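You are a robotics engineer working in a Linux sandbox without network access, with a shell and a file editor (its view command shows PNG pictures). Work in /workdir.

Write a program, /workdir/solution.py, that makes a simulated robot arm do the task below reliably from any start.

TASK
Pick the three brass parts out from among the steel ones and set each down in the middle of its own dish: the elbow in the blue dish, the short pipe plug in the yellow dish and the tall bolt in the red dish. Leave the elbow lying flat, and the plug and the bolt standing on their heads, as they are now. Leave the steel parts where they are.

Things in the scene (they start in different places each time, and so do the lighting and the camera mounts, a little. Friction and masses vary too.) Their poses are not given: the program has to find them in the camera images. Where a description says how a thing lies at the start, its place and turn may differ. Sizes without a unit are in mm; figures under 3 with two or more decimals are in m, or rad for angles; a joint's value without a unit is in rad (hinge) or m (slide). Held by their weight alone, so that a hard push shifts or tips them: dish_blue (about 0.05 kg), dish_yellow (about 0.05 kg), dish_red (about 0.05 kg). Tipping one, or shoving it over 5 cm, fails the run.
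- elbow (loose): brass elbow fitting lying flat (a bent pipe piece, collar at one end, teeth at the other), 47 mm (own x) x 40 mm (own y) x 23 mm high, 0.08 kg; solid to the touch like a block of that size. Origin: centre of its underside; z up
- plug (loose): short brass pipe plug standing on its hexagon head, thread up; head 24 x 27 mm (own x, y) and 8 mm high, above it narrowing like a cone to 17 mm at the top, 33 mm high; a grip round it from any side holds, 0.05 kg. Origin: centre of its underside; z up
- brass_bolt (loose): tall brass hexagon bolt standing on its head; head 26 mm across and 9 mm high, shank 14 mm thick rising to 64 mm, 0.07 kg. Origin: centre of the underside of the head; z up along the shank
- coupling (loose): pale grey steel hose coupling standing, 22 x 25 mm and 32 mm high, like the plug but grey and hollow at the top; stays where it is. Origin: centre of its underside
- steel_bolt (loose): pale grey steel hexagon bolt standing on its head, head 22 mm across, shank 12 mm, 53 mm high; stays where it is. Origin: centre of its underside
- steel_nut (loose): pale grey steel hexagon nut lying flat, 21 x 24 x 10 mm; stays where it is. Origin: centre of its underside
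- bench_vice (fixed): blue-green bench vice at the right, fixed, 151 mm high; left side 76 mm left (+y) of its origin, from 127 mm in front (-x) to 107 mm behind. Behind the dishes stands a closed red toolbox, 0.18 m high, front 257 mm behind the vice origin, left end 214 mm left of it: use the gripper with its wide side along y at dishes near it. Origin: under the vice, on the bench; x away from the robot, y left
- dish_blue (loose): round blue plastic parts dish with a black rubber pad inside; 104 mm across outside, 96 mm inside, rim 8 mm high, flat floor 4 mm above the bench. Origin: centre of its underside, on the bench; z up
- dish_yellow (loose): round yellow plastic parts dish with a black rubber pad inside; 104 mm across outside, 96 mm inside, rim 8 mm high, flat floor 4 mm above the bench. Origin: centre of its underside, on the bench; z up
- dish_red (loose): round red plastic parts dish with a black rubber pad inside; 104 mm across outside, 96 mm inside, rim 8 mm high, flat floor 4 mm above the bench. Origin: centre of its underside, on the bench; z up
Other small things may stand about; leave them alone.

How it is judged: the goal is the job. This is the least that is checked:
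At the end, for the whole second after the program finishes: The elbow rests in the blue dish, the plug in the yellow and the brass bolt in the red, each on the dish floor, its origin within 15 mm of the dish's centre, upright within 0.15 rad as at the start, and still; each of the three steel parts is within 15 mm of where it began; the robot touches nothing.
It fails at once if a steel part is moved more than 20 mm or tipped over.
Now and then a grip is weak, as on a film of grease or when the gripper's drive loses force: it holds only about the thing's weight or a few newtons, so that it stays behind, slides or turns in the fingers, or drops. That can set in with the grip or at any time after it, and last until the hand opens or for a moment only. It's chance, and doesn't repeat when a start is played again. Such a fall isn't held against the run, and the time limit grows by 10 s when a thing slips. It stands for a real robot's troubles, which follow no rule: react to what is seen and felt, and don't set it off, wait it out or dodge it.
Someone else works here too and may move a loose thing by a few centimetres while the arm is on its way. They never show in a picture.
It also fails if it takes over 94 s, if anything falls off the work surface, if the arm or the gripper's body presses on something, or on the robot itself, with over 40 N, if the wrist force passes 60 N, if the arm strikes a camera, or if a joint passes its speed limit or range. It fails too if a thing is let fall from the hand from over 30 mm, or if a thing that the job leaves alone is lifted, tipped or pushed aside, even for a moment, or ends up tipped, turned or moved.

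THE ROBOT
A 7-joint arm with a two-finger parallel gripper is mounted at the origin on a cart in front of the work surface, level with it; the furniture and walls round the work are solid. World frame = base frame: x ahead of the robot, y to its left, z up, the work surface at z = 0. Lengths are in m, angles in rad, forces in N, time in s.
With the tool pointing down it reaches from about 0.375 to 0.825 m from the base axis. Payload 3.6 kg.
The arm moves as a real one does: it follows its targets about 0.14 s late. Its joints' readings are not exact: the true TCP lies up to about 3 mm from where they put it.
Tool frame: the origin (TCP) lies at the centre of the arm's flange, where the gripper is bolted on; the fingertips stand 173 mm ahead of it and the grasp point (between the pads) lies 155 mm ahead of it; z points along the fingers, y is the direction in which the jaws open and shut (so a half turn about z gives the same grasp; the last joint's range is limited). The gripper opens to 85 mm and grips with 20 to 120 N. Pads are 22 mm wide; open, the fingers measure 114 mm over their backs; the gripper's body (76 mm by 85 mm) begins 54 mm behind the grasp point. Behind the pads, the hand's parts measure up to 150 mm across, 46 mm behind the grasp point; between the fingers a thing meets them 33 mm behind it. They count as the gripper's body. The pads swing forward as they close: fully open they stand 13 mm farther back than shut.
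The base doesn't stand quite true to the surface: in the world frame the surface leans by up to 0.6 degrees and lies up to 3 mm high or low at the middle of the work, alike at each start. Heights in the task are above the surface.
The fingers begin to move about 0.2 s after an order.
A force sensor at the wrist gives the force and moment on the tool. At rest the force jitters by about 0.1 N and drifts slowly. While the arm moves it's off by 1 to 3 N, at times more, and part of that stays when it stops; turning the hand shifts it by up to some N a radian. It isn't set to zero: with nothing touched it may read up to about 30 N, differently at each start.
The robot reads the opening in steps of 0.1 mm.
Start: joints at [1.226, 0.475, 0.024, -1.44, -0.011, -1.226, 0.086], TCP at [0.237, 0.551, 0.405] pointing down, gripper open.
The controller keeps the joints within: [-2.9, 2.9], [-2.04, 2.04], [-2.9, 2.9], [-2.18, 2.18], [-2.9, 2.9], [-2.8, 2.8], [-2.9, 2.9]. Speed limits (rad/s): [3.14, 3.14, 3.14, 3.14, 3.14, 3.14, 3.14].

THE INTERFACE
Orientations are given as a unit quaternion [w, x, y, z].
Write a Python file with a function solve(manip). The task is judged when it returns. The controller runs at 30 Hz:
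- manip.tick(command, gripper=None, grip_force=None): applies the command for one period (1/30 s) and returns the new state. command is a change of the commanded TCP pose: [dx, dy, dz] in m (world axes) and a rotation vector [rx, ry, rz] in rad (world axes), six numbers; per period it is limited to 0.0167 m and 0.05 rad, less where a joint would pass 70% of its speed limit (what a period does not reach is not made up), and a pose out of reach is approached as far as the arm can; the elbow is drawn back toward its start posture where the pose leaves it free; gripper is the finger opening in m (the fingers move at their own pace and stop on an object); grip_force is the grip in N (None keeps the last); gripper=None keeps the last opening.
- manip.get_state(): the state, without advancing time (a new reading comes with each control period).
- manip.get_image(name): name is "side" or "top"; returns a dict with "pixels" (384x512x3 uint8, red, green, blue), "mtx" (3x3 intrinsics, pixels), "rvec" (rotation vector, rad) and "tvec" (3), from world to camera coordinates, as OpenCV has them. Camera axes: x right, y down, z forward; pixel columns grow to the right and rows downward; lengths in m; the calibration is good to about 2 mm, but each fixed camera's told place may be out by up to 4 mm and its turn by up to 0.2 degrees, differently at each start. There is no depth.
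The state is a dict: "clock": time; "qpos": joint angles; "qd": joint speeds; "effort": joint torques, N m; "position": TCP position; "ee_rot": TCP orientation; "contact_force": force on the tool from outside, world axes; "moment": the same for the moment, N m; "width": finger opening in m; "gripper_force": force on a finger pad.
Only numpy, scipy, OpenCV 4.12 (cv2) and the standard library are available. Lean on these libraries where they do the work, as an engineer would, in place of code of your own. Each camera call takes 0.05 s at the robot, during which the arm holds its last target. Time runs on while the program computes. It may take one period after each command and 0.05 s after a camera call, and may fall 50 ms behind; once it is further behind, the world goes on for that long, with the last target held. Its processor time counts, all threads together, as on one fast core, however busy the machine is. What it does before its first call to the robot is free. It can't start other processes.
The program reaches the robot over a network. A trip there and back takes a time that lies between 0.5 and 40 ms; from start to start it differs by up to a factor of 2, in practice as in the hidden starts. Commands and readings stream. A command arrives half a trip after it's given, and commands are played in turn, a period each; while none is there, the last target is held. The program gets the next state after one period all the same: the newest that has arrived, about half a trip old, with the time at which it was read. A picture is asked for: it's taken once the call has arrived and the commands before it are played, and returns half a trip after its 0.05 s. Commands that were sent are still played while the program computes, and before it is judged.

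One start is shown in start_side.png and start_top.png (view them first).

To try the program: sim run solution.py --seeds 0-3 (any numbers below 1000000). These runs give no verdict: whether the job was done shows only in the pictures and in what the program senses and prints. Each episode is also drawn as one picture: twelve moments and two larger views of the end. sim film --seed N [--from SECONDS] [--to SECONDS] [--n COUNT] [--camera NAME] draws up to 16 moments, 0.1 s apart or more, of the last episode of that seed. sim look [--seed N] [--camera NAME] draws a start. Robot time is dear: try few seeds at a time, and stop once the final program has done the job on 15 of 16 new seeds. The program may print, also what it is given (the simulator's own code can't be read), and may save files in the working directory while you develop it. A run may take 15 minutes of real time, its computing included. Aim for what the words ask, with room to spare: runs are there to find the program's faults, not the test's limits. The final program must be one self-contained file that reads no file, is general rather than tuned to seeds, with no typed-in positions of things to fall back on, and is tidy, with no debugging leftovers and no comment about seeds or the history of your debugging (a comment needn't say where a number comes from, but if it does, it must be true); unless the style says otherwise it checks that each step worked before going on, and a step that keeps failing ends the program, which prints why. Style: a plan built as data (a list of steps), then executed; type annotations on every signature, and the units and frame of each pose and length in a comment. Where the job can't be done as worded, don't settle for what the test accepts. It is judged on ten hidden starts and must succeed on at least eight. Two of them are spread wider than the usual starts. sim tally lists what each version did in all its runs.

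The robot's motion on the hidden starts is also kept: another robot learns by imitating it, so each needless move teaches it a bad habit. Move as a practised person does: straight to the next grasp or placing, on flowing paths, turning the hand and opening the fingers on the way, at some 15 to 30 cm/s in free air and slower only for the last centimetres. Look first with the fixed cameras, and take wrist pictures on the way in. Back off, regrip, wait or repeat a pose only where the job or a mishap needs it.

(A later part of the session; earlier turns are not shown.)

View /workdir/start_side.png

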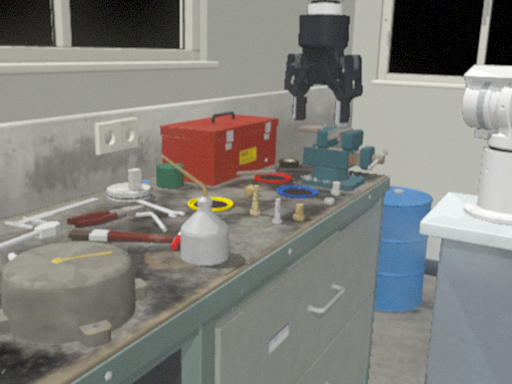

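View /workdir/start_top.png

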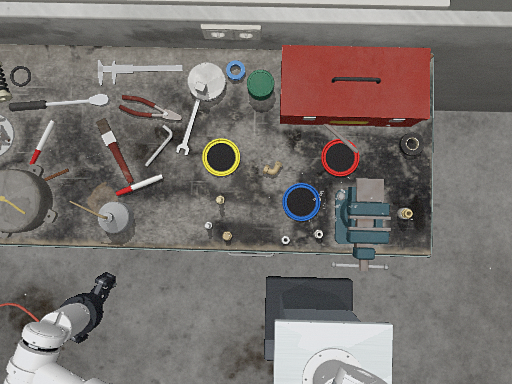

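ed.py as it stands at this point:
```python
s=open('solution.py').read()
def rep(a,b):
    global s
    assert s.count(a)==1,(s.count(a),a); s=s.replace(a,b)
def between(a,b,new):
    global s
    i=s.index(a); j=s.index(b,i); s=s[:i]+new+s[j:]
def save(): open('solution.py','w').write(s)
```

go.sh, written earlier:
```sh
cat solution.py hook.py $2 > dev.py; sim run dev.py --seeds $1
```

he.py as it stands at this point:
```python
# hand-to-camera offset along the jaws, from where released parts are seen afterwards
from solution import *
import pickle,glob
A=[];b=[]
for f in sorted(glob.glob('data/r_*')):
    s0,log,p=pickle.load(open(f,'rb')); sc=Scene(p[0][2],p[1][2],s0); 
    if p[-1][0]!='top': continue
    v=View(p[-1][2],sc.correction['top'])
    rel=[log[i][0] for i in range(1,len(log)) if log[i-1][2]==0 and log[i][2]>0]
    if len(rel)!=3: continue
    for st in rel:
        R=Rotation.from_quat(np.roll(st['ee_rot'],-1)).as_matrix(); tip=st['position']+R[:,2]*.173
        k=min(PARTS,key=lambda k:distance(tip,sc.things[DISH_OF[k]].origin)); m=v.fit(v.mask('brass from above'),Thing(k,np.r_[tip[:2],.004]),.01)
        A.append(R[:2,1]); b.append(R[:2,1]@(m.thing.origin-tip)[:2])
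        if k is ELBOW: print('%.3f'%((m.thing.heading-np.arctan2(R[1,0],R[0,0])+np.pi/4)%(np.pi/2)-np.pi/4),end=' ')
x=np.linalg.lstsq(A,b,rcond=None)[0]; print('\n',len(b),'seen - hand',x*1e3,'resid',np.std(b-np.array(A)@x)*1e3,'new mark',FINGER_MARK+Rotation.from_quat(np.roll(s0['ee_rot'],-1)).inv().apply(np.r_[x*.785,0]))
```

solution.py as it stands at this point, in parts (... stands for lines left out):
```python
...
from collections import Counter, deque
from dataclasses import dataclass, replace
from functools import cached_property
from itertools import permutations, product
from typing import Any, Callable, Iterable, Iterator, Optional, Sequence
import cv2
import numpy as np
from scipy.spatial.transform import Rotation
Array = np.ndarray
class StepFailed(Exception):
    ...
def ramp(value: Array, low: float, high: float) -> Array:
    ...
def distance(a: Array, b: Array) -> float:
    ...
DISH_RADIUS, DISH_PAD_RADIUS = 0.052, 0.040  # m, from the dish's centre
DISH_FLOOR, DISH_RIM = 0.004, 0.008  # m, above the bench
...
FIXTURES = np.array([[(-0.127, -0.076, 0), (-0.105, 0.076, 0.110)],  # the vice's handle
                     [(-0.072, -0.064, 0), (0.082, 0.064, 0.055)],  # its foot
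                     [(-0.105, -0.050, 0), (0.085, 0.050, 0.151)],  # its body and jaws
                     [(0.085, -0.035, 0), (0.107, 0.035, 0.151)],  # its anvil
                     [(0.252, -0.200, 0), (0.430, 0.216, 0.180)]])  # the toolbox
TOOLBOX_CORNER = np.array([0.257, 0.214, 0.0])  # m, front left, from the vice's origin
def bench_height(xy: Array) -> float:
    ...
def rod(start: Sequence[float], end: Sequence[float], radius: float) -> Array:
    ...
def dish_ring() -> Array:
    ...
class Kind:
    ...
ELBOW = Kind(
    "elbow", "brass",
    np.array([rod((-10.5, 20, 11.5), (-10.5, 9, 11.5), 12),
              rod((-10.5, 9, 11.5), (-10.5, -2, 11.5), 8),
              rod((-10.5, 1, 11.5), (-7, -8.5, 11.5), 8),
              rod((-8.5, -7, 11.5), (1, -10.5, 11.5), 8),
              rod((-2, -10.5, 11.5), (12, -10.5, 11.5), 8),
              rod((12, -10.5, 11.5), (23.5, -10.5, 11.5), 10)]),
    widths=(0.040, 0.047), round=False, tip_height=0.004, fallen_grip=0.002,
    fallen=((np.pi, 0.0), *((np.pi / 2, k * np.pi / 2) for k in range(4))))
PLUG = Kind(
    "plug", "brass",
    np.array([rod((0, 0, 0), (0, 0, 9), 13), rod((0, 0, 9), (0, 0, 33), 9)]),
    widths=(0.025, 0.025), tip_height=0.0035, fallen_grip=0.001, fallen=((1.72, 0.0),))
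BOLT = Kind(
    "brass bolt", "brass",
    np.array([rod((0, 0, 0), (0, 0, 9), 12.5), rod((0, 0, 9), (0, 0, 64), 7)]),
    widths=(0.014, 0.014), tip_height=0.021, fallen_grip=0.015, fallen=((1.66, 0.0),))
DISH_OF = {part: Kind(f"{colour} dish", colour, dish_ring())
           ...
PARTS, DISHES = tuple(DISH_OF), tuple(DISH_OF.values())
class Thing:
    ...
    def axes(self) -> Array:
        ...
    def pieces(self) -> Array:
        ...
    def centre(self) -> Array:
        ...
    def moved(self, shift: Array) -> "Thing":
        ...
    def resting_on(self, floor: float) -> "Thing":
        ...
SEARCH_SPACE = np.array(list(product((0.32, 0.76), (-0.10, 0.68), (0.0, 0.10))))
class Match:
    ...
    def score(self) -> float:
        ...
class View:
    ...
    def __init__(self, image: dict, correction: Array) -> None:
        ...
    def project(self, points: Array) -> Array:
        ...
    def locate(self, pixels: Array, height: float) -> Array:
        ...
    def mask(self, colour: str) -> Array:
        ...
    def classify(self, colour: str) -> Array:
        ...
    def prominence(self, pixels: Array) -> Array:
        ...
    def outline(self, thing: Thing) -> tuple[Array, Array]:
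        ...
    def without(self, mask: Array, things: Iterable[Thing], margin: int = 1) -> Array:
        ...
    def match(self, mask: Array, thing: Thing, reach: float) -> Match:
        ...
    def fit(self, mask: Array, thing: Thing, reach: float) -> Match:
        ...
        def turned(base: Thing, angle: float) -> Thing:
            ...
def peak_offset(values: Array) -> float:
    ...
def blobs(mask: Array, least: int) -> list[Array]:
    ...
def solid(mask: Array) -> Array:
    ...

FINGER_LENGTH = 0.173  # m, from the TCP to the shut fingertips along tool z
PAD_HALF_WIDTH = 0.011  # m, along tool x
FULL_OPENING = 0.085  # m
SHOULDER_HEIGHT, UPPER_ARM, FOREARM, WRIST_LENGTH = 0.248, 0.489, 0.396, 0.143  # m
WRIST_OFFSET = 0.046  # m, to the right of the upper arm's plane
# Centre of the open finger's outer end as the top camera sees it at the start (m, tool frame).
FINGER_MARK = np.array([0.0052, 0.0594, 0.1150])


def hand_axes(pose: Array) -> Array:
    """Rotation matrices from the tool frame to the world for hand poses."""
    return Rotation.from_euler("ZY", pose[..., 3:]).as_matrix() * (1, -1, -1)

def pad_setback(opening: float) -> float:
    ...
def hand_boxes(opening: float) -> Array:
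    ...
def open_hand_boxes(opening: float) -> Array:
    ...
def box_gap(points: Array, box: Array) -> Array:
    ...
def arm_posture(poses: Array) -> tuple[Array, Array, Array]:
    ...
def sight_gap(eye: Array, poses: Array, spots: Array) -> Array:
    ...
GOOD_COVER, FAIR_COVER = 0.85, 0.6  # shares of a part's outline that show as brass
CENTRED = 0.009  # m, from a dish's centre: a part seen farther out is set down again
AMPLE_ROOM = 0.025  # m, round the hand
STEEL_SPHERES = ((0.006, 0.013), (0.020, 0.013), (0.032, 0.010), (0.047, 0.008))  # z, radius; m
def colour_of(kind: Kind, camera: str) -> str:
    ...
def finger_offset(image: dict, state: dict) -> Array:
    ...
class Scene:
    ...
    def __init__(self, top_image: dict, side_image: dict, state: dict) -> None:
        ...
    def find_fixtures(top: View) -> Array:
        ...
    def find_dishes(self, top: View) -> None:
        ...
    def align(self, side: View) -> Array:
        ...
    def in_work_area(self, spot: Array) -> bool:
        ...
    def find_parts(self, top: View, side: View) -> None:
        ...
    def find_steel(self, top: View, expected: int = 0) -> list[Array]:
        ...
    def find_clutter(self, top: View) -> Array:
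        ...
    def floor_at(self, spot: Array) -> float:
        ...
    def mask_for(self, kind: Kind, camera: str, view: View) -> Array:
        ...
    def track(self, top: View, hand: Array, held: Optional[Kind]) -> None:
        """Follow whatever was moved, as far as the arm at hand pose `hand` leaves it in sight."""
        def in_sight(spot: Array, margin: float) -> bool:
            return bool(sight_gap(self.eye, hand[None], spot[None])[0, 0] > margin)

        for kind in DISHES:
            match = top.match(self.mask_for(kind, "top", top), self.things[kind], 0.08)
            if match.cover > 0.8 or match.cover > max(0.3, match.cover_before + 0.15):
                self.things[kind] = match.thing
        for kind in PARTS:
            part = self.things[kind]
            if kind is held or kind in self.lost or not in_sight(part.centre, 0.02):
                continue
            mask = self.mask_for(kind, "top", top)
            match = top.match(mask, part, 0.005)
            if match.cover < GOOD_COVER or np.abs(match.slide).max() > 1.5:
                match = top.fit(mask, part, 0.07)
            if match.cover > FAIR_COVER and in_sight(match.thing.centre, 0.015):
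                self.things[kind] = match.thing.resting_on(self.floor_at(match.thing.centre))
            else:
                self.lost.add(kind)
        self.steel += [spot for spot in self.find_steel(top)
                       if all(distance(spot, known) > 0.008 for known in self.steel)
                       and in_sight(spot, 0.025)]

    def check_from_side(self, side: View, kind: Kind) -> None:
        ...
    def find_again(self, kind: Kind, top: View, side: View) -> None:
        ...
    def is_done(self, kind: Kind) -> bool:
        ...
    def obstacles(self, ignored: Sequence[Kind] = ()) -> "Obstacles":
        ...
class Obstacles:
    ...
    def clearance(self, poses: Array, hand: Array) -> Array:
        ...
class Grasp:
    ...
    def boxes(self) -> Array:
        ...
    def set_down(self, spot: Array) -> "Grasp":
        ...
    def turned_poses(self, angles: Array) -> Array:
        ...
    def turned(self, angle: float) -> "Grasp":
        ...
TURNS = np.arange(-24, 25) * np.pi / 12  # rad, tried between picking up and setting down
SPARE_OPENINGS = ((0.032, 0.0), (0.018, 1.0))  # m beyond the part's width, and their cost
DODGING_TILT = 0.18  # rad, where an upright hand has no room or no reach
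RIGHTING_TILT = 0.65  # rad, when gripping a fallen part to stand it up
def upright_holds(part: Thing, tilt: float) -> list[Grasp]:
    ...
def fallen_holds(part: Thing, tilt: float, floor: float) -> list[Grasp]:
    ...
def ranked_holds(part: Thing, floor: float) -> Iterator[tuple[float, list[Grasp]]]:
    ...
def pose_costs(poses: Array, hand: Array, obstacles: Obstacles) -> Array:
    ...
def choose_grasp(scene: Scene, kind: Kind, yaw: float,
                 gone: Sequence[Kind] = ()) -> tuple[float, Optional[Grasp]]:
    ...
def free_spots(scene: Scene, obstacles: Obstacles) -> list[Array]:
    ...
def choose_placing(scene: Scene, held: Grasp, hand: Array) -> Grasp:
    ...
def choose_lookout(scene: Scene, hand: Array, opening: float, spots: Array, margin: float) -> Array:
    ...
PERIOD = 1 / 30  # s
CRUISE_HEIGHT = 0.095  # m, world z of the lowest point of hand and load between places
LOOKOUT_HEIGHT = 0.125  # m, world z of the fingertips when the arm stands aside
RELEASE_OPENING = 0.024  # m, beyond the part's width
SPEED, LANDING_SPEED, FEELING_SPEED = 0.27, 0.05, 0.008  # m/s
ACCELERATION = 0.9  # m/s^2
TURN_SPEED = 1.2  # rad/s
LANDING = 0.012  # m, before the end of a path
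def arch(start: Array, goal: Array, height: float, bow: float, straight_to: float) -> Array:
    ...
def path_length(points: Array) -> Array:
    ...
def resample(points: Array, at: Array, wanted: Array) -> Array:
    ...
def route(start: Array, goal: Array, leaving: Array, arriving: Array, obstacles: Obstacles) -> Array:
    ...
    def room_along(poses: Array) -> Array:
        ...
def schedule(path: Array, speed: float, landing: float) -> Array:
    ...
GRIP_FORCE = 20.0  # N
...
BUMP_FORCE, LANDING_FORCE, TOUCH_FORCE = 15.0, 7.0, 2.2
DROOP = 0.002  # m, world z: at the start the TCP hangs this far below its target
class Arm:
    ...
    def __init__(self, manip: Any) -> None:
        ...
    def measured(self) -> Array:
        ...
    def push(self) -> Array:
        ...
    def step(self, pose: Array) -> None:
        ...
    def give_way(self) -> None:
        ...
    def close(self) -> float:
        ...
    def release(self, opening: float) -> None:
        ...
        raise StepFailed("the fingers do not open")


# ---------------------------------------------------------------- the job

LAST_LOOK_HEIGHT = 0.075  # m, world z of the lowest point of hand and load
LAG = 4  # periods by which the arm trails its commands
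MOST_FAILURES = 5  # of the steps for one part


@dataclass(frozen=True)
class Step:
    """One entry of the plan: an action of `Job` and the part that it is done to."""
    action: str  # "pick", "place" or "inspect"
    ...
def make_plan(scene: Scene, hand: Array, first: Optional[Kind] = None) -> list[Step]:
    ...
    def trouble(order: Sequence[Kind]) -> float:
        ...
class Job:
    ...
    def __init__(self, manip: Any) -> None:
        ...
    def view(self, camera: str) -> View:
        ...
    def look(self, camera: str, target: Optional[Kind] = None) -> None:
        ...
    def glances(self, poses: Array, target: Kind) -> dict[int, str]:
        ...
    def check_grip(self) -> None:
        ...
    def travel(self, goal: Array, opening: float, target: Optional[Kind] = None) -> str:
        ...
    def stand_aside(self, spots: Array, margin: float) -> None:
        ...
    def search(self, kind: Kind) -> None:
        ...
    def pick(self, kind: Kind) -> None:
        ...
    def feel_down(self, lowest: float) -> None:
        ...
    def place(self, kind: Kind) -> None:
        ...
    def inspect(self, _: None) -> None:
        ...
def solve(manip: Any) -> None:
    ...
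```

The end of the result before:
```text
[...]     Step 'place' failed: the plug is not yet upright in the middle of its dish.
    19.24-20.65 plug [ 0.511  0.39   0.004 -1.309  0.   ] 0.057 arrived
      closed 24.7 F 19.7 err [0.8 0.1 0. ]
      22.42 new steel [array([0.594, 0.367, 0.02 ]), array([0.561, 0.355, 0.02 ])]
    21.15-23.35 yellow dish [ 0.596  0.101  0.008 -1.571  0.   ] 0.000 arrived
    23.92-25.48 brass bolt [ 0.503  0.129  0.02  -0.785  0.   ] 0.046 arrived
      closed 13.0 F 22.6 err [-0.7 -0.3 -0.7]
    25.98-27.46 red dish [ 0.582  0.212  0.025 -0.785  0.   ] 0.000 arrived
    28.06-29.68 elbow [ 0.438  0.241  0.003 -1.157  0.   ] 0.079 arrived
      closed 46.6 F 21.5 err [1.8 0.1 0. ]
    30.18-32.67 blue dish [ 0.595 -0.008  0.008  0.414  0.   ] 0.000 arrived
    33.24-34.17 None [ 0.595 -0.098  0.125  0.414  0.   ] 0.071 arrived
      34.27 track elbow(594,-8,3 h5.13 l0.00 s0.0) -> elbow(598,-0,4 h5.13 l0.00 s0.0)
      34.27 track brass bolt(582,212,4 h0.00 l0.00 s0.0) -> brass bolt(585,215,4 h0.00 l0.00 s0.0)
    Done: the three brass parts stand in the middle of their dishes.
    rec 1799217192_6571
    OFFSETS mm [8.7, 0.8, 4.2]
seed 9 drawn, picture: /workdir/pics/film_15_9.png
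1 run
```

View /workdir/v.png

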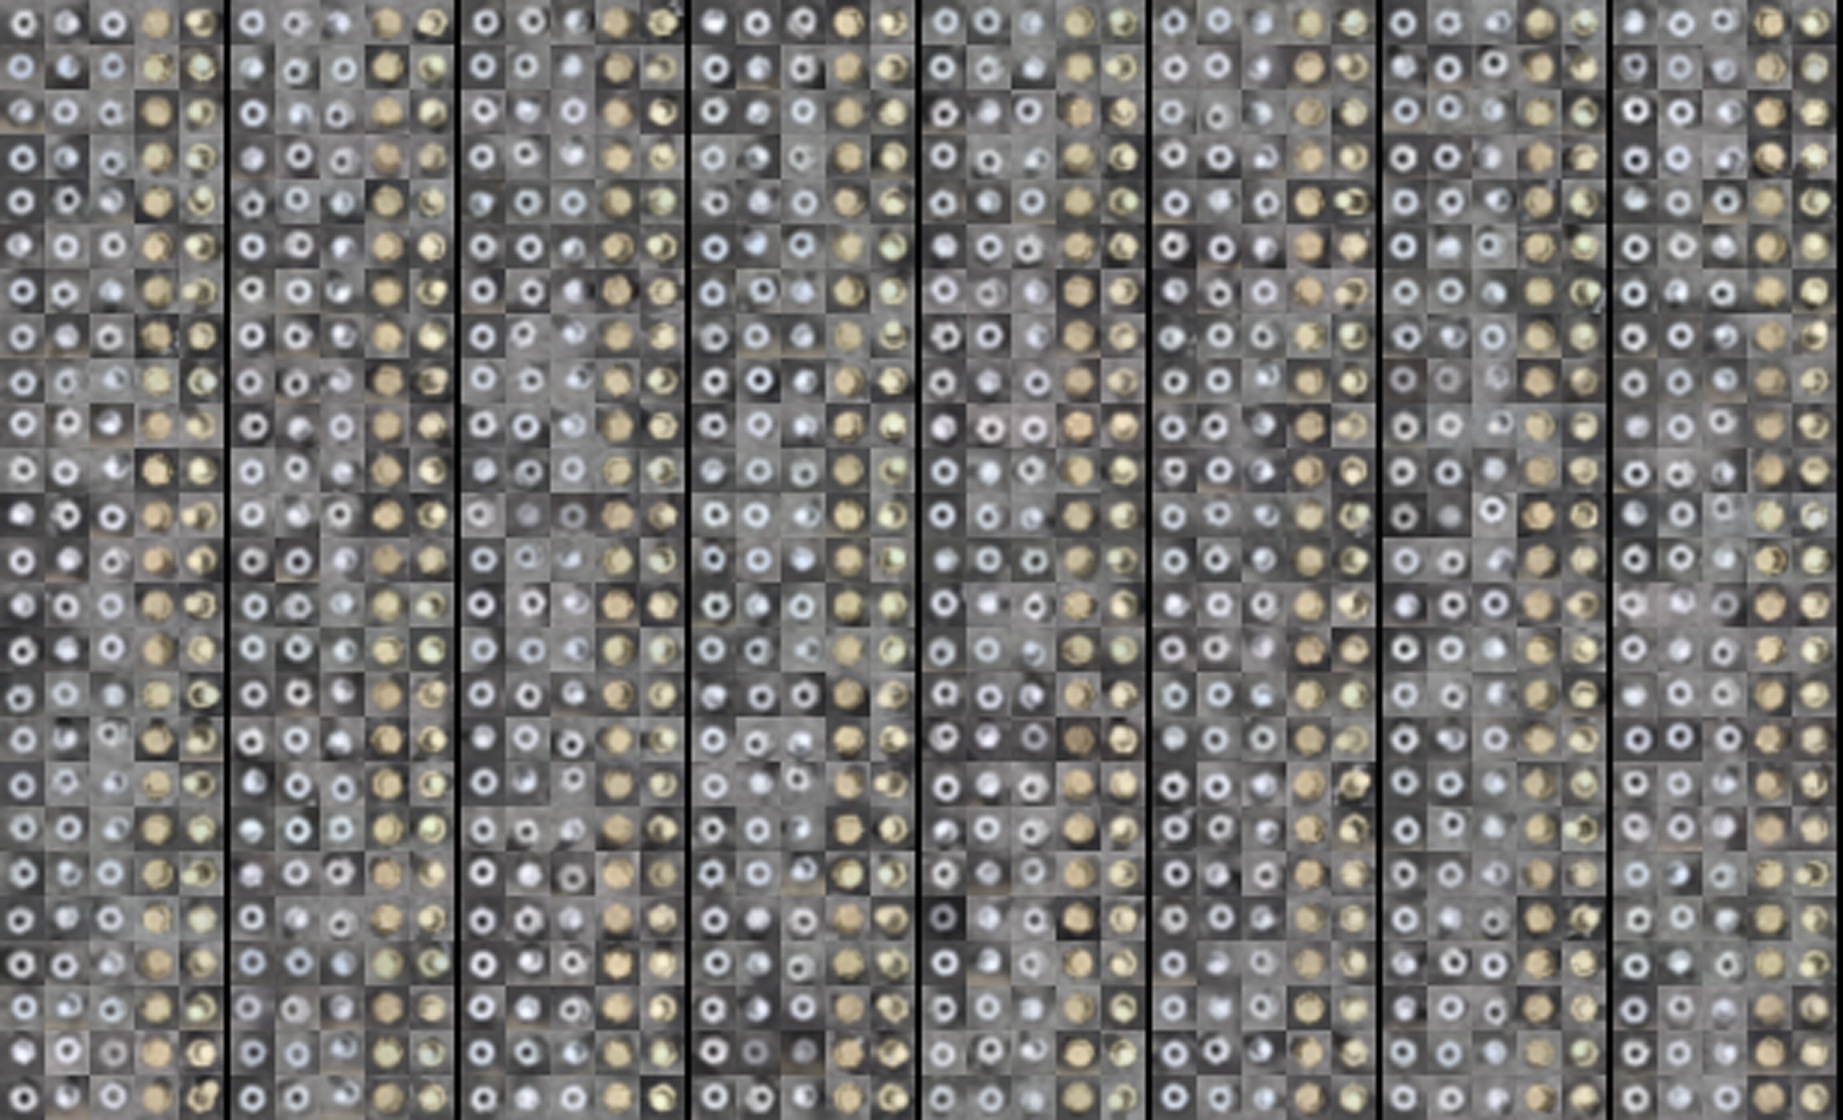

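```bash
cd /workdir; sed -i 's/FINGER_MARK+Rotation/FINGER_MARK-Rotation/' he.py; python3 - <<'E'
from ed import *
rep("0.0052, 0.0594, 0.1150","0.0010, 0.0606, 0.1150")
rep('''                       if all(distance(spot, known) > 0.008 for known in self.steel)
''','''                       if 0.008 < min((distance(spot, old) for old in self.steel), default=1) < 0.08
''')
rep("MOST_FAILURES = 5","MOST_FAILURES = 7")
save()
E
python3 he.py
for t in "BOLT,3.6 10" "ELBOW,1.8 11"; do set -- $t; (cat lay.py; echo "LAY=($1)") > x.py; sh go.sh $2 x.py; done
cat > occ.py <<'E'
from solution import *
import pickle,glob
T=[]
class M: pass
for f in sorted(glob.glob('data/r_*'))[3:9]:
    s0,log,p=pickle.load(open(f,'rb')); ts=np.array([l[0]['clock'] for l in log])
    for n,t,im in [q for q in p[2:] if q[0]=='top'][-4:]:
        v=View(im,np.zeros(2)); m=M(); m.get_state=lambda:log[min(np.searchsorted(ts,t),len(log)-1)][0]; h=Arm(m).measured()
        px=np.indices(v.red.shape)[::-1].reshape(2,-1).T.astype(float); g=sight_gap(v.eye,h[None],v.locate(px,0))[0].reshape(v.red.shape)
        o=np.clip(np.dstack([v.blue,v.green,v.red])*110,0,255).astype(np.uint8); o[abs(g)<.002]=(0,255,0); T.append(cv2.resize(o,(480,280)))
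T=T[:len(T)//4*4]; cv2.imwrite('v.png',np.vstack([np.hstack(T[i:i+4]) for i in range(0,len(T),4)]))
E
python3 occ.py
```

View /workdir/v.png

```text
0.022 -0.012 0.029 0.039 0.010 -0.017 
 18 seen - hand [0.02976981 0.10102366] resid 0.7569278249414164 new mark [0.00091792 0.06060987 0.11500011]
seed 10: ran (29.61 s)
  peaks (forces smoothed over 0.04 s; joint_speed as a share of its limit): {'wrist_N': 8.85, 'joint_speed': 0.3}
  printed:
    corr {'top': array([-1.133, -0.117]), 'side': array([-1.683,  1.099])} steel 3 elbow(564,158,-0 h2.30 l0.00 s0.0) plug(412,301,-1 h0.00 l0.00 s0.0) brass bolt(392,372,-1 h0.00 l0.00 s0.0)
    0.00-2.00 None [0.392 0.372 0.028 0.785 0.8  ] 0.044 arrived
      closed 12.3 F 22.2 err [1.  1.2 0.1]
    2.50-6.30 None [ 0.623  0.33   0.013 -0.262 -0.86 ] 0.000 arrived
    LAID brass bolt(651,323,14 h2.88 l1.66 s0.0)
    6.80-8.73 None [ 0.623  0.45   0.125 -0.262  0.   ] 0.045 arrived
      8.83 find_again brass bolt(620,331,-1 h0.00 l0.00 s0.0) -> brass bolt(651,321,14 h2.86 l1.66 s0.0)
      8.83 find_again lost: []
    8.83-10.68 brass bolt [ 0.628  0.328  0.01  -0.284 -0.65 ] 0.046 arrived
      closed 12.7 F 22.2 err [ 1.3 -1.  -0. ]
    11.18-14.97 red dish [ 0.518  0.278  0.027 -0.022  1.01 ] 0.000 arrived
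    15.54-17.77 None [ 0.488  0.398  0.125 -0.022  0.   ] 0.045 arrived
      17.88 find_again brass bolt(521,278,4 h3.12 l0.00 s0.0) -> brass bolt(523,278,4 h0.00 l0.00 s0.0)
      17.88 find_again lost: []
    17.88-19.32 plug [0.412 0.301 0.003 0.262 0.   ] 0.057 arrived
      closed 24.7 F 19.4 err [-0.2 -0.3 -0.5]
    19.82-22.12 yellow dish [0.591 0.031 0.007 0.262 0.   ] 0.000 arrived
    22.68-24.26 elbow [0.564 0.158 0.004 0.728 0.   ] 0.079 arrived
      closed 46.6 F 21.7 err [-0.2  0.2 -0.5]
    24.76-26.66 blue dish [0.518 0.384 0.008 0.99  0.   ] 0.000 arrived
    27.23-28.16 None [0.518 0.474 0.125 0.99  0.   ] 0.071 arrived
    Done: the three brass parts stand in the middle of their dishes.
    rec 1799217241_6626
    OFFSETS mm [1.7, 2.5, 2.4]
seed 10 drawn, picture: /workdir/pics/film_16_10.png
1 run
seed 11: ran (49.41 s, 0.05 s of it while the program computed)
  peaks (forces smoothed over 0.04 s; joint_speed as a share of its limit): {'wrist_N': 17.73, 'joint_speed': 0.34}
  printed:
    corr {'top': array([-0.108,  2.464]), 'side': array([-2.759, -1.067])} steel 3 elbow(439,174,-1 h0.20 l0.00 s0.0) plug(445,247,-1 h0.00 l0.00 s0.0) brass bolt(384,392,-1 h0.00 l0.00 s0.0)
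    0.00-2.37 None [0.439 0.174 0.011 1.775 0.8  ] 0.077 arrived
      closed 46.4 F 26.6 err [ 0.4 -0.1  0.1]
    2.87-8.00 None [ 0.628  0.315  0.023 -1.367 -0.771] 0.000 arrived
    LAID elbow(630,303,21 h1.77 l1.57 s-4.7)
    8.50-10.17 None [ 0.628  0.435  0.125 -1.367  0.   ] 0.077 arrived
      10.27 find_again elbow(628,315,-1 h0.20 l0.00 s0.0) -> elbow(625,326,24 h4.93 l1.57 s0.0)
      10.27 find_again lost: []
    10.27-11.71 elbow [ 0.628  0.314  0.003 -1.357  0.   ] 0.072 arrived
      closed 46.8 F 21.5 err [ 1.4  0.6 -0.1]
    Step 'pick' failed: the fingers shut to 47 mm at the elbow.
    12.47-13.51 None [ 0.628  0.434  0.125 -1.357  0.   ] 0.072 arrived
      13.61 find_again lost: []
    13.61-15.01 elbow [ 0.628  0.314  0.003 -1.347  0.   ] 0.072 arrived
      closed 46.8 F 23.0 err [1.8 0.1 0.1]
    Step 'pick' failed: the fingers shut to 47 mm at the elbow.
    15.74-16.77 None [ 0.628  0.434  0.125 -1.347  0.   ] 0.072 arrived
      16.88 find_again elbow(625,327,24 h4.94 l1.57 s0.0) -> elbow(631,306,21 h1.76 l1.57 s1.6)
      16.88 find_again lost: []
    16.88-18.72 elbow [ 0.629  0.317  0.01  -1.377 -0.65 ] 0.079 arrived
      closed 46.6 F 25.7 err [ 1.6 -1.   0.6]
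    19.22-22.77 blue dish [ 0.506  0.385  0.01  -1.377  0.921] 0.000 arrived
    23.33-25.33 None [ 0.536  0.475  0.125 -1.377  0.   ] 0.071 arrived
      25.43 find_again elbow(508,375,0 h1.76 l0.00 s1.6) -> elbow(509,377,0 h3.39 l0.00 s0.0)
      25.43 find_again lost: []
    Step 'place' failed: the elbow is not yet upright in the middle of its dish.
    25.43-26.77 elbow [ 0.509  0.377  0.004 -1.327  0.   ] 0.079 arrived
      closed 46.7 F 21.0 err [1.7 0.8 0.1]
    27.27-29.84 blue dish [ 0.602 -0.015  0.008 -2.374  0.   ] 0.000 arrived
    31.18-32.27 None [ 0.602 -0.135  0.125 -2.374  0.   ] 0.071 arrived
      32.38 find_again elbow(602,-15,4 h2.34 l0.00 s0.0) -> elbow(605,-15,4 h2.28 l0.00 s0.0)
      32.38 find_again lost: []
    32.38-35.77 brass bolt [ 0.384  0.393  0.02  -1.571  0.   ] 0.046 arrived
      closed 13.0 F 22.7 err [-0.2 -1.  -0.6]
    36.27-38.20 red dish [ 0.549  0.221  0.025 -1.571  0.   ] 0.000 arrived
    38.77-40.38 plug [ 0.445  0.247  0.003 -0.785  0.   ] 0.057 arrived
      closed 24.2 F 20.0 err [ 0.6 -3.  -0.7]
    Step 'place' failed: the plug slipped out of the fingers.
    41.32-42.18 None [ 0.363  0.118  0.125 -0.785  0.   ] 0.045 arrived
      42.28 find_again lost: []
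    42.28-43.83 plug [ 0.444  0.248  0.003 -0.785  0.   ] 0.057 arrived
      closed 22.8 F 22.0 err [ 1.  -0.6 -0.2]
    44.36-46.26 yellow dish [ 0.589  0.09   0.008 -0.785  0.   ] 0.000 arrived
    46.83-47.96 None [ 0.439  0.09   0.125 -0.785  0.   ] 0.047 arrived
    Done: the three brass parts stand in the middle of their dishes.
    rec 1799217322_6649
    OFFSETS mm [2.3, 2.8, 2.6]
seed 11 drawn, picture: /workdir/pics/film_17_11.png
1 run
```

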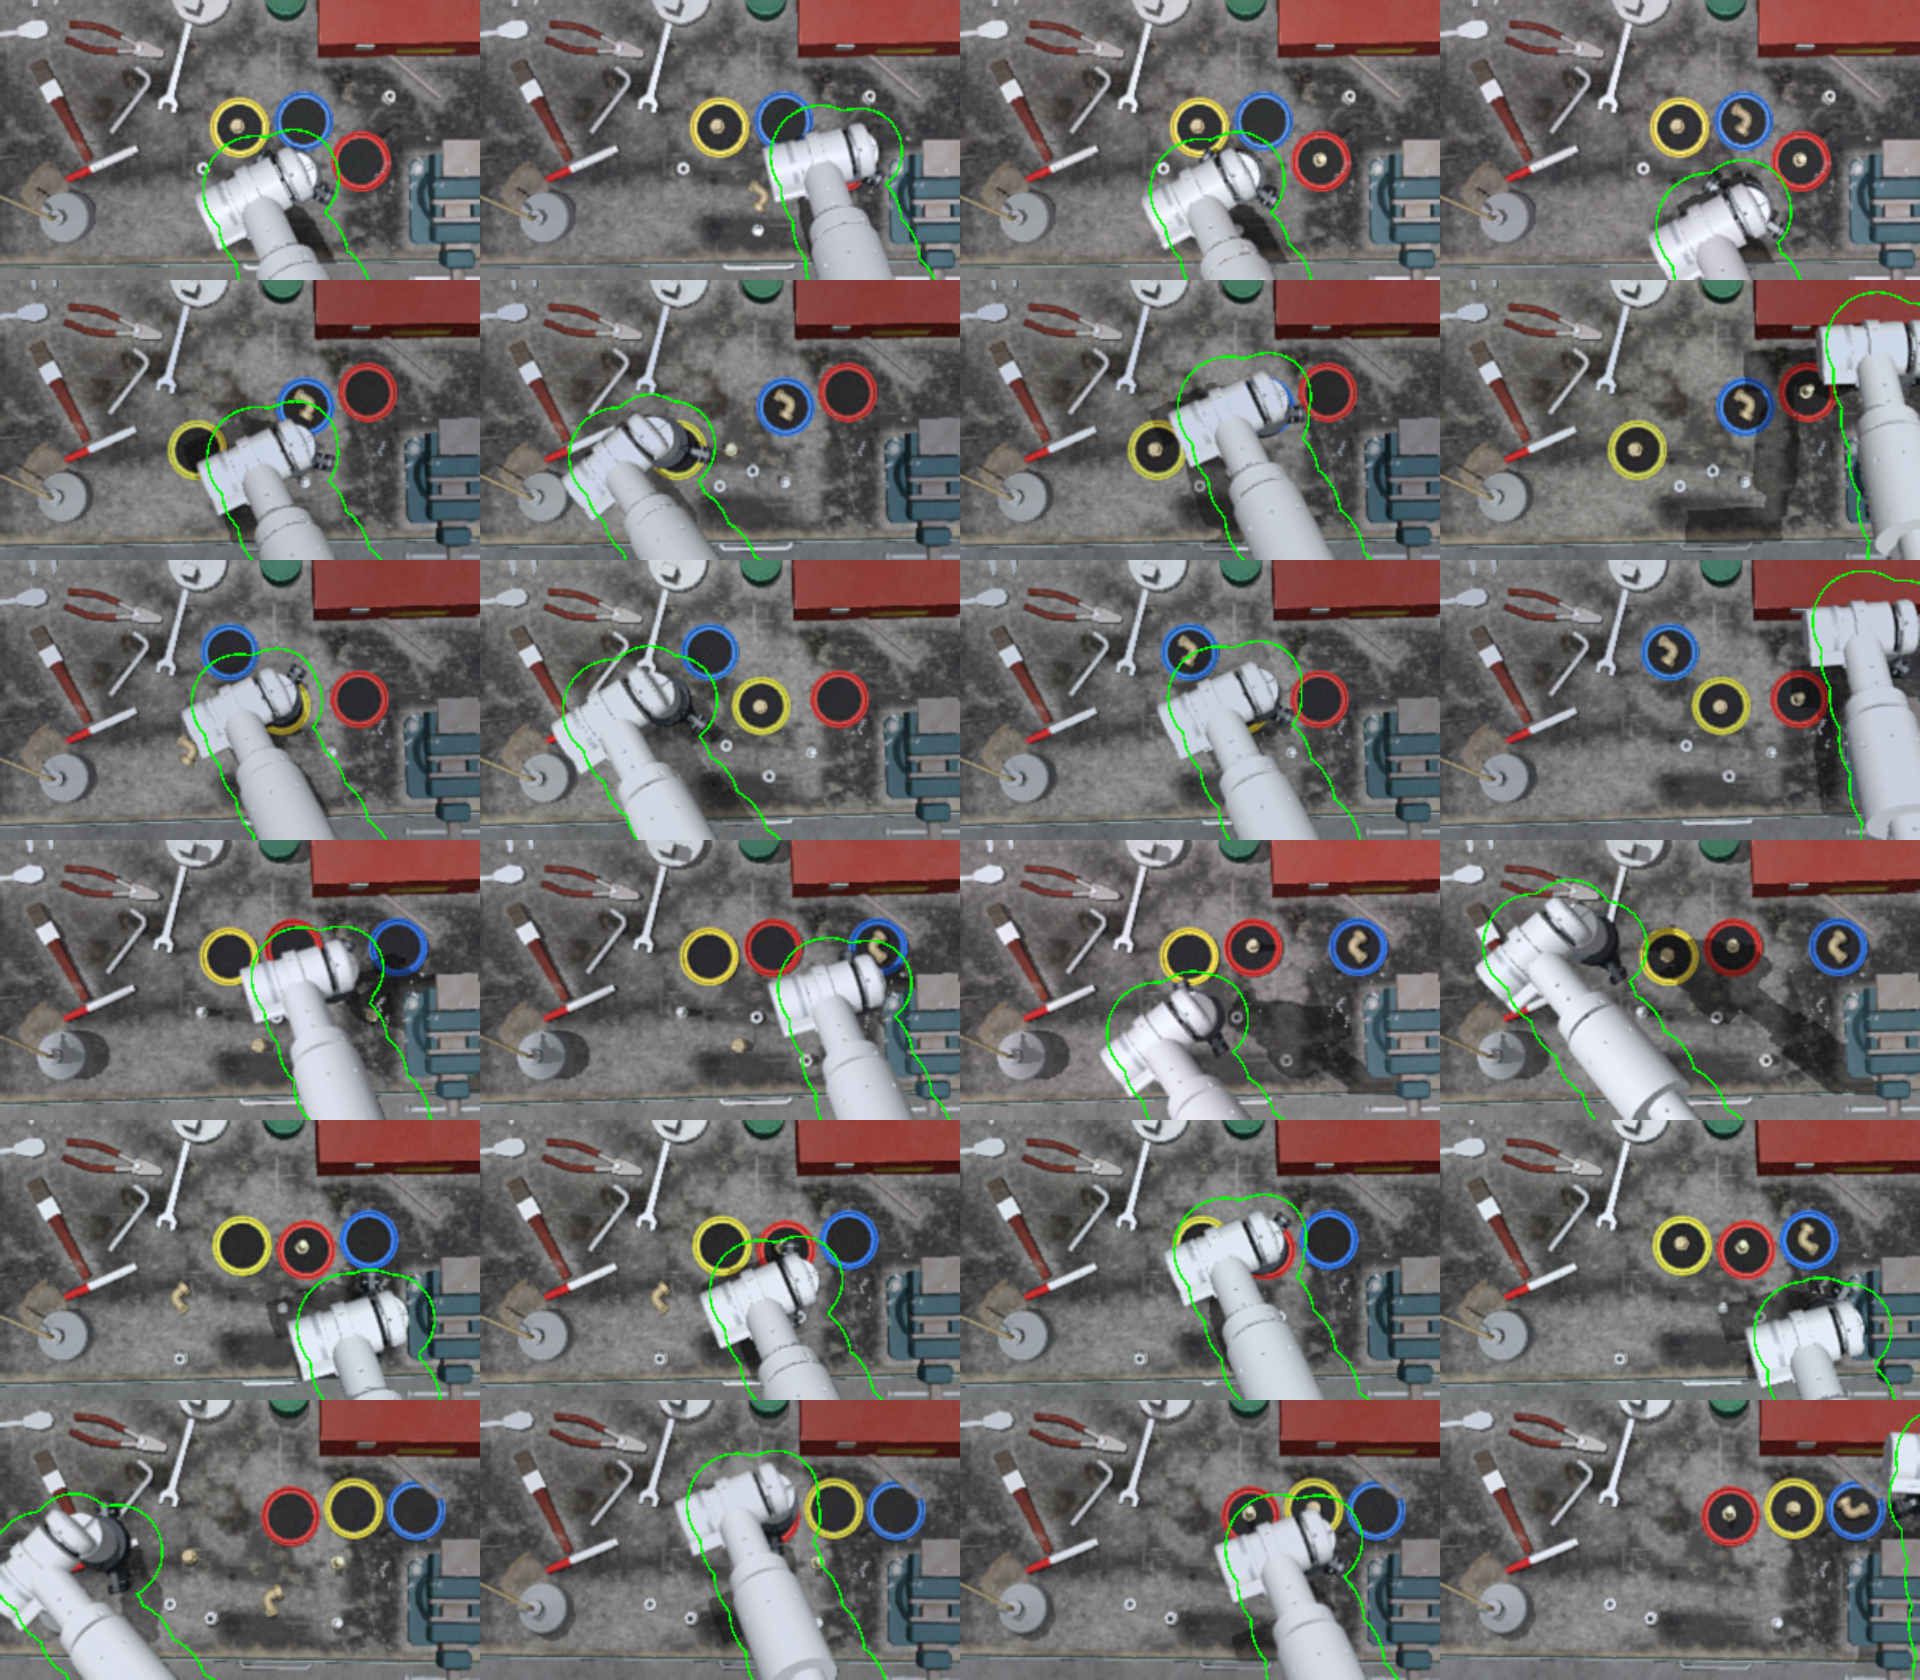

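```bash
cd /workdir; python3 plot.py 1799217322_6649 39.5 43; python3 - <<'E'
import pickle,numpy as np
from scipy.spatial.transform import Rotation as Ro
np.set_printoptions(precision=2,suppress=True,linewidth=200)
s0,log,p=pickle.load(open('data/r_1799217322_6649.pkl','rb'))
C=s0['position']+[0,0,.002]+np.cumsum([l[1][:3] for l in log],0)
for i,(s,c,g) in enumerate(log):
    t=s['clock']
    if 29.5<t<31.3 and i%4==0 or 40.7<t<41.4: print('%.2f'%t,(s['position']-C[i])*1e3,'z %.1f'%(s['position'][2]*1e3-173),s['qpos'],s['contact_force'],'%.1f %.1f'%(s['width']*1e3,s['gripper_force']))
E
sim tally | tail -8
```

View /workdir/v.png

```text
29.51 [ 0.4  -0.19 26.85] z 51.8 [ 0.17  0.72 -0.19 -1.57  0.16 -0.86  2.29] [-8.26  6.59 -6.94] 46.8 7.9
29.64 [ 0.76 -1.56 13.65] z 28.5 [ 0.16  0.75 -0.18 -1.58  0.17 -0.82  2.29] [-8.2   8.56 -8.63] 46.8 7.9
29.77 [ 0.38 -0.4   6.42] z 16.5 [ 0.16  0.76 -0.17 -1.59  0.16 -0.8   2.3 ] [-8.11  8.33 -7.7 ] 46.8 7.9
29.91 [0.18 0.34 3.14] z 10.7 [ 0.15  0.77 -0.16 -1.6   0.16 -0.79  2.3 ] [-8.06  8.32 -7.57] 46.8 7.9
30.04 [0.01 0.72 1.44] z 8.0 [ 0.15  0.77 -0.15 -1.6   0.15 -0.78  2.31] [-8.55  7.96 -7.37] 46.8 7.9
30.18 [0.01 0.87 1.2 ] z 6.7 [ 0.15  0.77 -0.15 -1.6   0.14 -0.78  2.31] [-8.49  8.06 -6.21] 47.0 8.0
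30.31 [-0.02  0.86  1.09] z 5.5 [ 0.14  0.77 -0.14 -1.61  0.14 -0.78  2.32] [-8.32  8.16 -6.14] 47.0 7.9
30.44 [-0.09  0.76  1.04] z 4.4 [ 0.14  0.77 -0.13 -1.61  0.13 -0.77  2.32] [-8.47  7.91 -5.97] 47.0 7.9
30.57 [-0.14  0.67  0.79] z 3.0 [ 0.13  0.77 -0.13 -1.61  0.13 -0.77  2.33] [-7.89  7.87 -6.05] 47.0 7.9
30.71 [-0.18  0.62  0.7 ] z 1.9 [ 0.13  0.77 -0.12 -1.61  0.12 -0.77  2.33] [-7.64  7.65 -6.03] 47.0 7.9
30.84 [-0.18  0.56  0.76] z 0.9 [ 0.13  0.77 -0.12 -1.61  0.11 -0.76  2.33] [-8.79  8.38 -2.54] 47.0 8.9
30.98 [ 0.    0.7  -0.14] z 0.7 [ 0.12  0.77 -0.11 -1.61  0.11 -0.77  2.34] [-9.12  8.    6.14] 47.1 8.9
31.11 [ 0.25  0.94 -0.25] z 0.6 [ 0.12  0.77 -0.11 -1.61  0.1  -0.77  2.34] [-9.13  9.03 12.47] 47.1 10.4
31.24 [-1.11  4.28 -4.19] z -1.4 [ 0.12  0.77 -0.1  -1.62  0.1  -0.77  2.35] [-8.67  8.19 -7.13] 65.1 0.0
40.72 [-0.14 -1.24 -0.43] z 2.4 [ 0.53  0.6   0.08 -1.95 -0.09 -0.59  1.46] [-10.02   7.78  -6.87] 38.7 0.0
40.75 [-0.19 -1.62 -0.6 ] z 2.2 [ 0.53  0.61  0.08 -1.95 -0.09 -0.59  1.46] [-9.98  7.78 -6.95] 33.8 0.0
40.78 [-0.24 -1.99 -0.75] z 2.1 [ 0.53  0.61  0.08 -1.95 -0.09 -0.59  1.46] [-10.47   7.5   -6.91] 28.8 0.0
40.82 [-0.17 -2.25 -0.8 ] z 2.0 [ 0.53  0.61  0.08 -1.95 -0.08 -0.59  1.46] [-10.67   7.71  -1.33] 24.2 22.8
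40.85 [ 0.03 -2.33 -0.66] z 2.2 [ 0.53  0.61  0.08 -1.95 -0.08 -0.59  1.46] [-10.03   7.41  -6.16] 24.2 19.9
40.88 [ 0.02 -2.18 -0.67] z 2.1 [ 0.54  0.61  0.08 -1.95 -0.08 -0.59  1.46] [-10.16   6.76  -5.37] 24.2 20.0
40.92 [-0.03 -1.8  -1.83] z 2.2 [ 0.54  0.61  0.07 -1.95 -0.08 -0.59  1.45] [-9.91  7.2  -6.17] 24.2 19.9
40.95 [-0.1  -1.39 -2.96] z 2.2 [ 0.54  0.61  0.07 -1.94 -0.08 -0.59  1.45] [-9.98  7.74 -7.08] 24.2 19.9
40.98 [-0.13 -0.98 -4.84] z 2.4 [ 0.54  0.61  0.07 -1.94 -0.08 -0.59  1.45] [-10.28   7.6   -6.7 ] 23.2 8.1
41.02 [-0.03 -0.53 -7.93] z 2.7 [ 0.54  0.61  0.07 -1.94 -0.07 -0.59  1.45] [-10.04   7.62  -6.97] 22.8 21.9
41.05 [  0.06  -0.13 -11.96] z 3.0 [ 0.54  0.61  0.07 -1.94 -0.07 -0.59  1.45] [-9.9   7.85 -7.46] 23.0 19.1
41.08 [ -0.04   0.09 -16.24] z 4.0 [ 0.55  0.61  0.07 -1.94 -0.07 -0.6   1.45] [-9.79  7.96 -8.  ] 23.5 5.8
41.12 [ -0.29   0.11 -20.29] z 6.2 [ 0.55  0.6   0.07 -1.94 -0.07 -0.61  1.45] [-10.22   7.54  -8.4 ] 23.5 3.1
41.15 [ -0.38   0.17 -24.07] z 9.7 [ 0.55  0.6   0.07 -1.94 -0.07 -0.61  1.44] [-9.91  7.63 -7.45] 22.7 2.1
41.18 [ -0.38   0.29 -27.67] z 14.3 [ 0.55  0.59  0.07 -1.93 -0.06 -0.63  1.44] [-9.81  7.66 -7.38] 21.2 2.0
41.22 [ -0.86   0.93 -30.89] z 19.9 [ 0.55  0.58  0.06 -1.93 -0.06 -0.64  1.44] [-10.56   8.04  -6.84] 19.4 3.2
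41.25 [ -2.24   2.56 -33.06] z 26.3 [ 0.55  0.57  0.06 -1.93 -0.06 -0.65  1.44] [-10.24   7.95  -6.3 ] 17.3 4.1
41.28 [ -4.49   5.26 -33.92] z 33.5 [ 0.55  0.56  0.06 -1.92 -0.06 -0.67  1.43] [-10.92   7.63  -7.57] 14.0 0.0
41.32 [ -7.59   9.12 -33.39] z 41.1 [ 0.55  0.54  0.06 -1.92 -0.05 -0.69  1.43] [-10.65   8.11  -5.51] 8.6 0.0
41.35 [ -7.02   9.15 -30.48] z 49.0 [ 0.55  0.53  0.06 -1.91 -0.05 -0.71  1.42] [-11.01   8.16  -6.56] 3.2 0.0
41.38 [ -6.19   9.35 -26.76] z 56.7 [ 0.55  0.52  0.06 -1.9  -0.05 -0.72  1.42] [-10.32   7.42  -6.64] 0.3 0.0
version 3, dev.py: 3 runs, on seeds 0-2; peak wrist force 26 N, highest fall 0 mm, largest shift of a thing to be left alone 0 mm
version 4, probe2.py: 1 runs, on seeds 8; peak wrist force 12 N, highest fall 0 mm, largest shift of a thing to be left alone 0 mm
version 5, dev.py: 4 runs, on seeds 2-5; peak wrist force 21 N, highest fall 0 mm, largest shift of a thing to be left alone 0 mm
version 6, dev.py: 1 runs, on seeds 7; peak wrist force 21 N, highest fall 0 mm, largest shift of a thing to be left alone 0 mm
version 7, dev.py: 1 runs, on seeds 9; peak wrist force 12 N, highest fall 1 mm, largest shift of a thing to be left alone 0 mm
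version 8, dev.py: 1 runs, on seeds 10; peak wrist force 9 N, highest fall 0 mm, largest shift of a thing to be left alone 0 mm
version 9, dev.py: 1 runs, on seeds 11; peak wrist force 18 N, highest fall 0 mm, largest shift of a thing to be left alone 0 mm
The program as it stands hasn't run.
```

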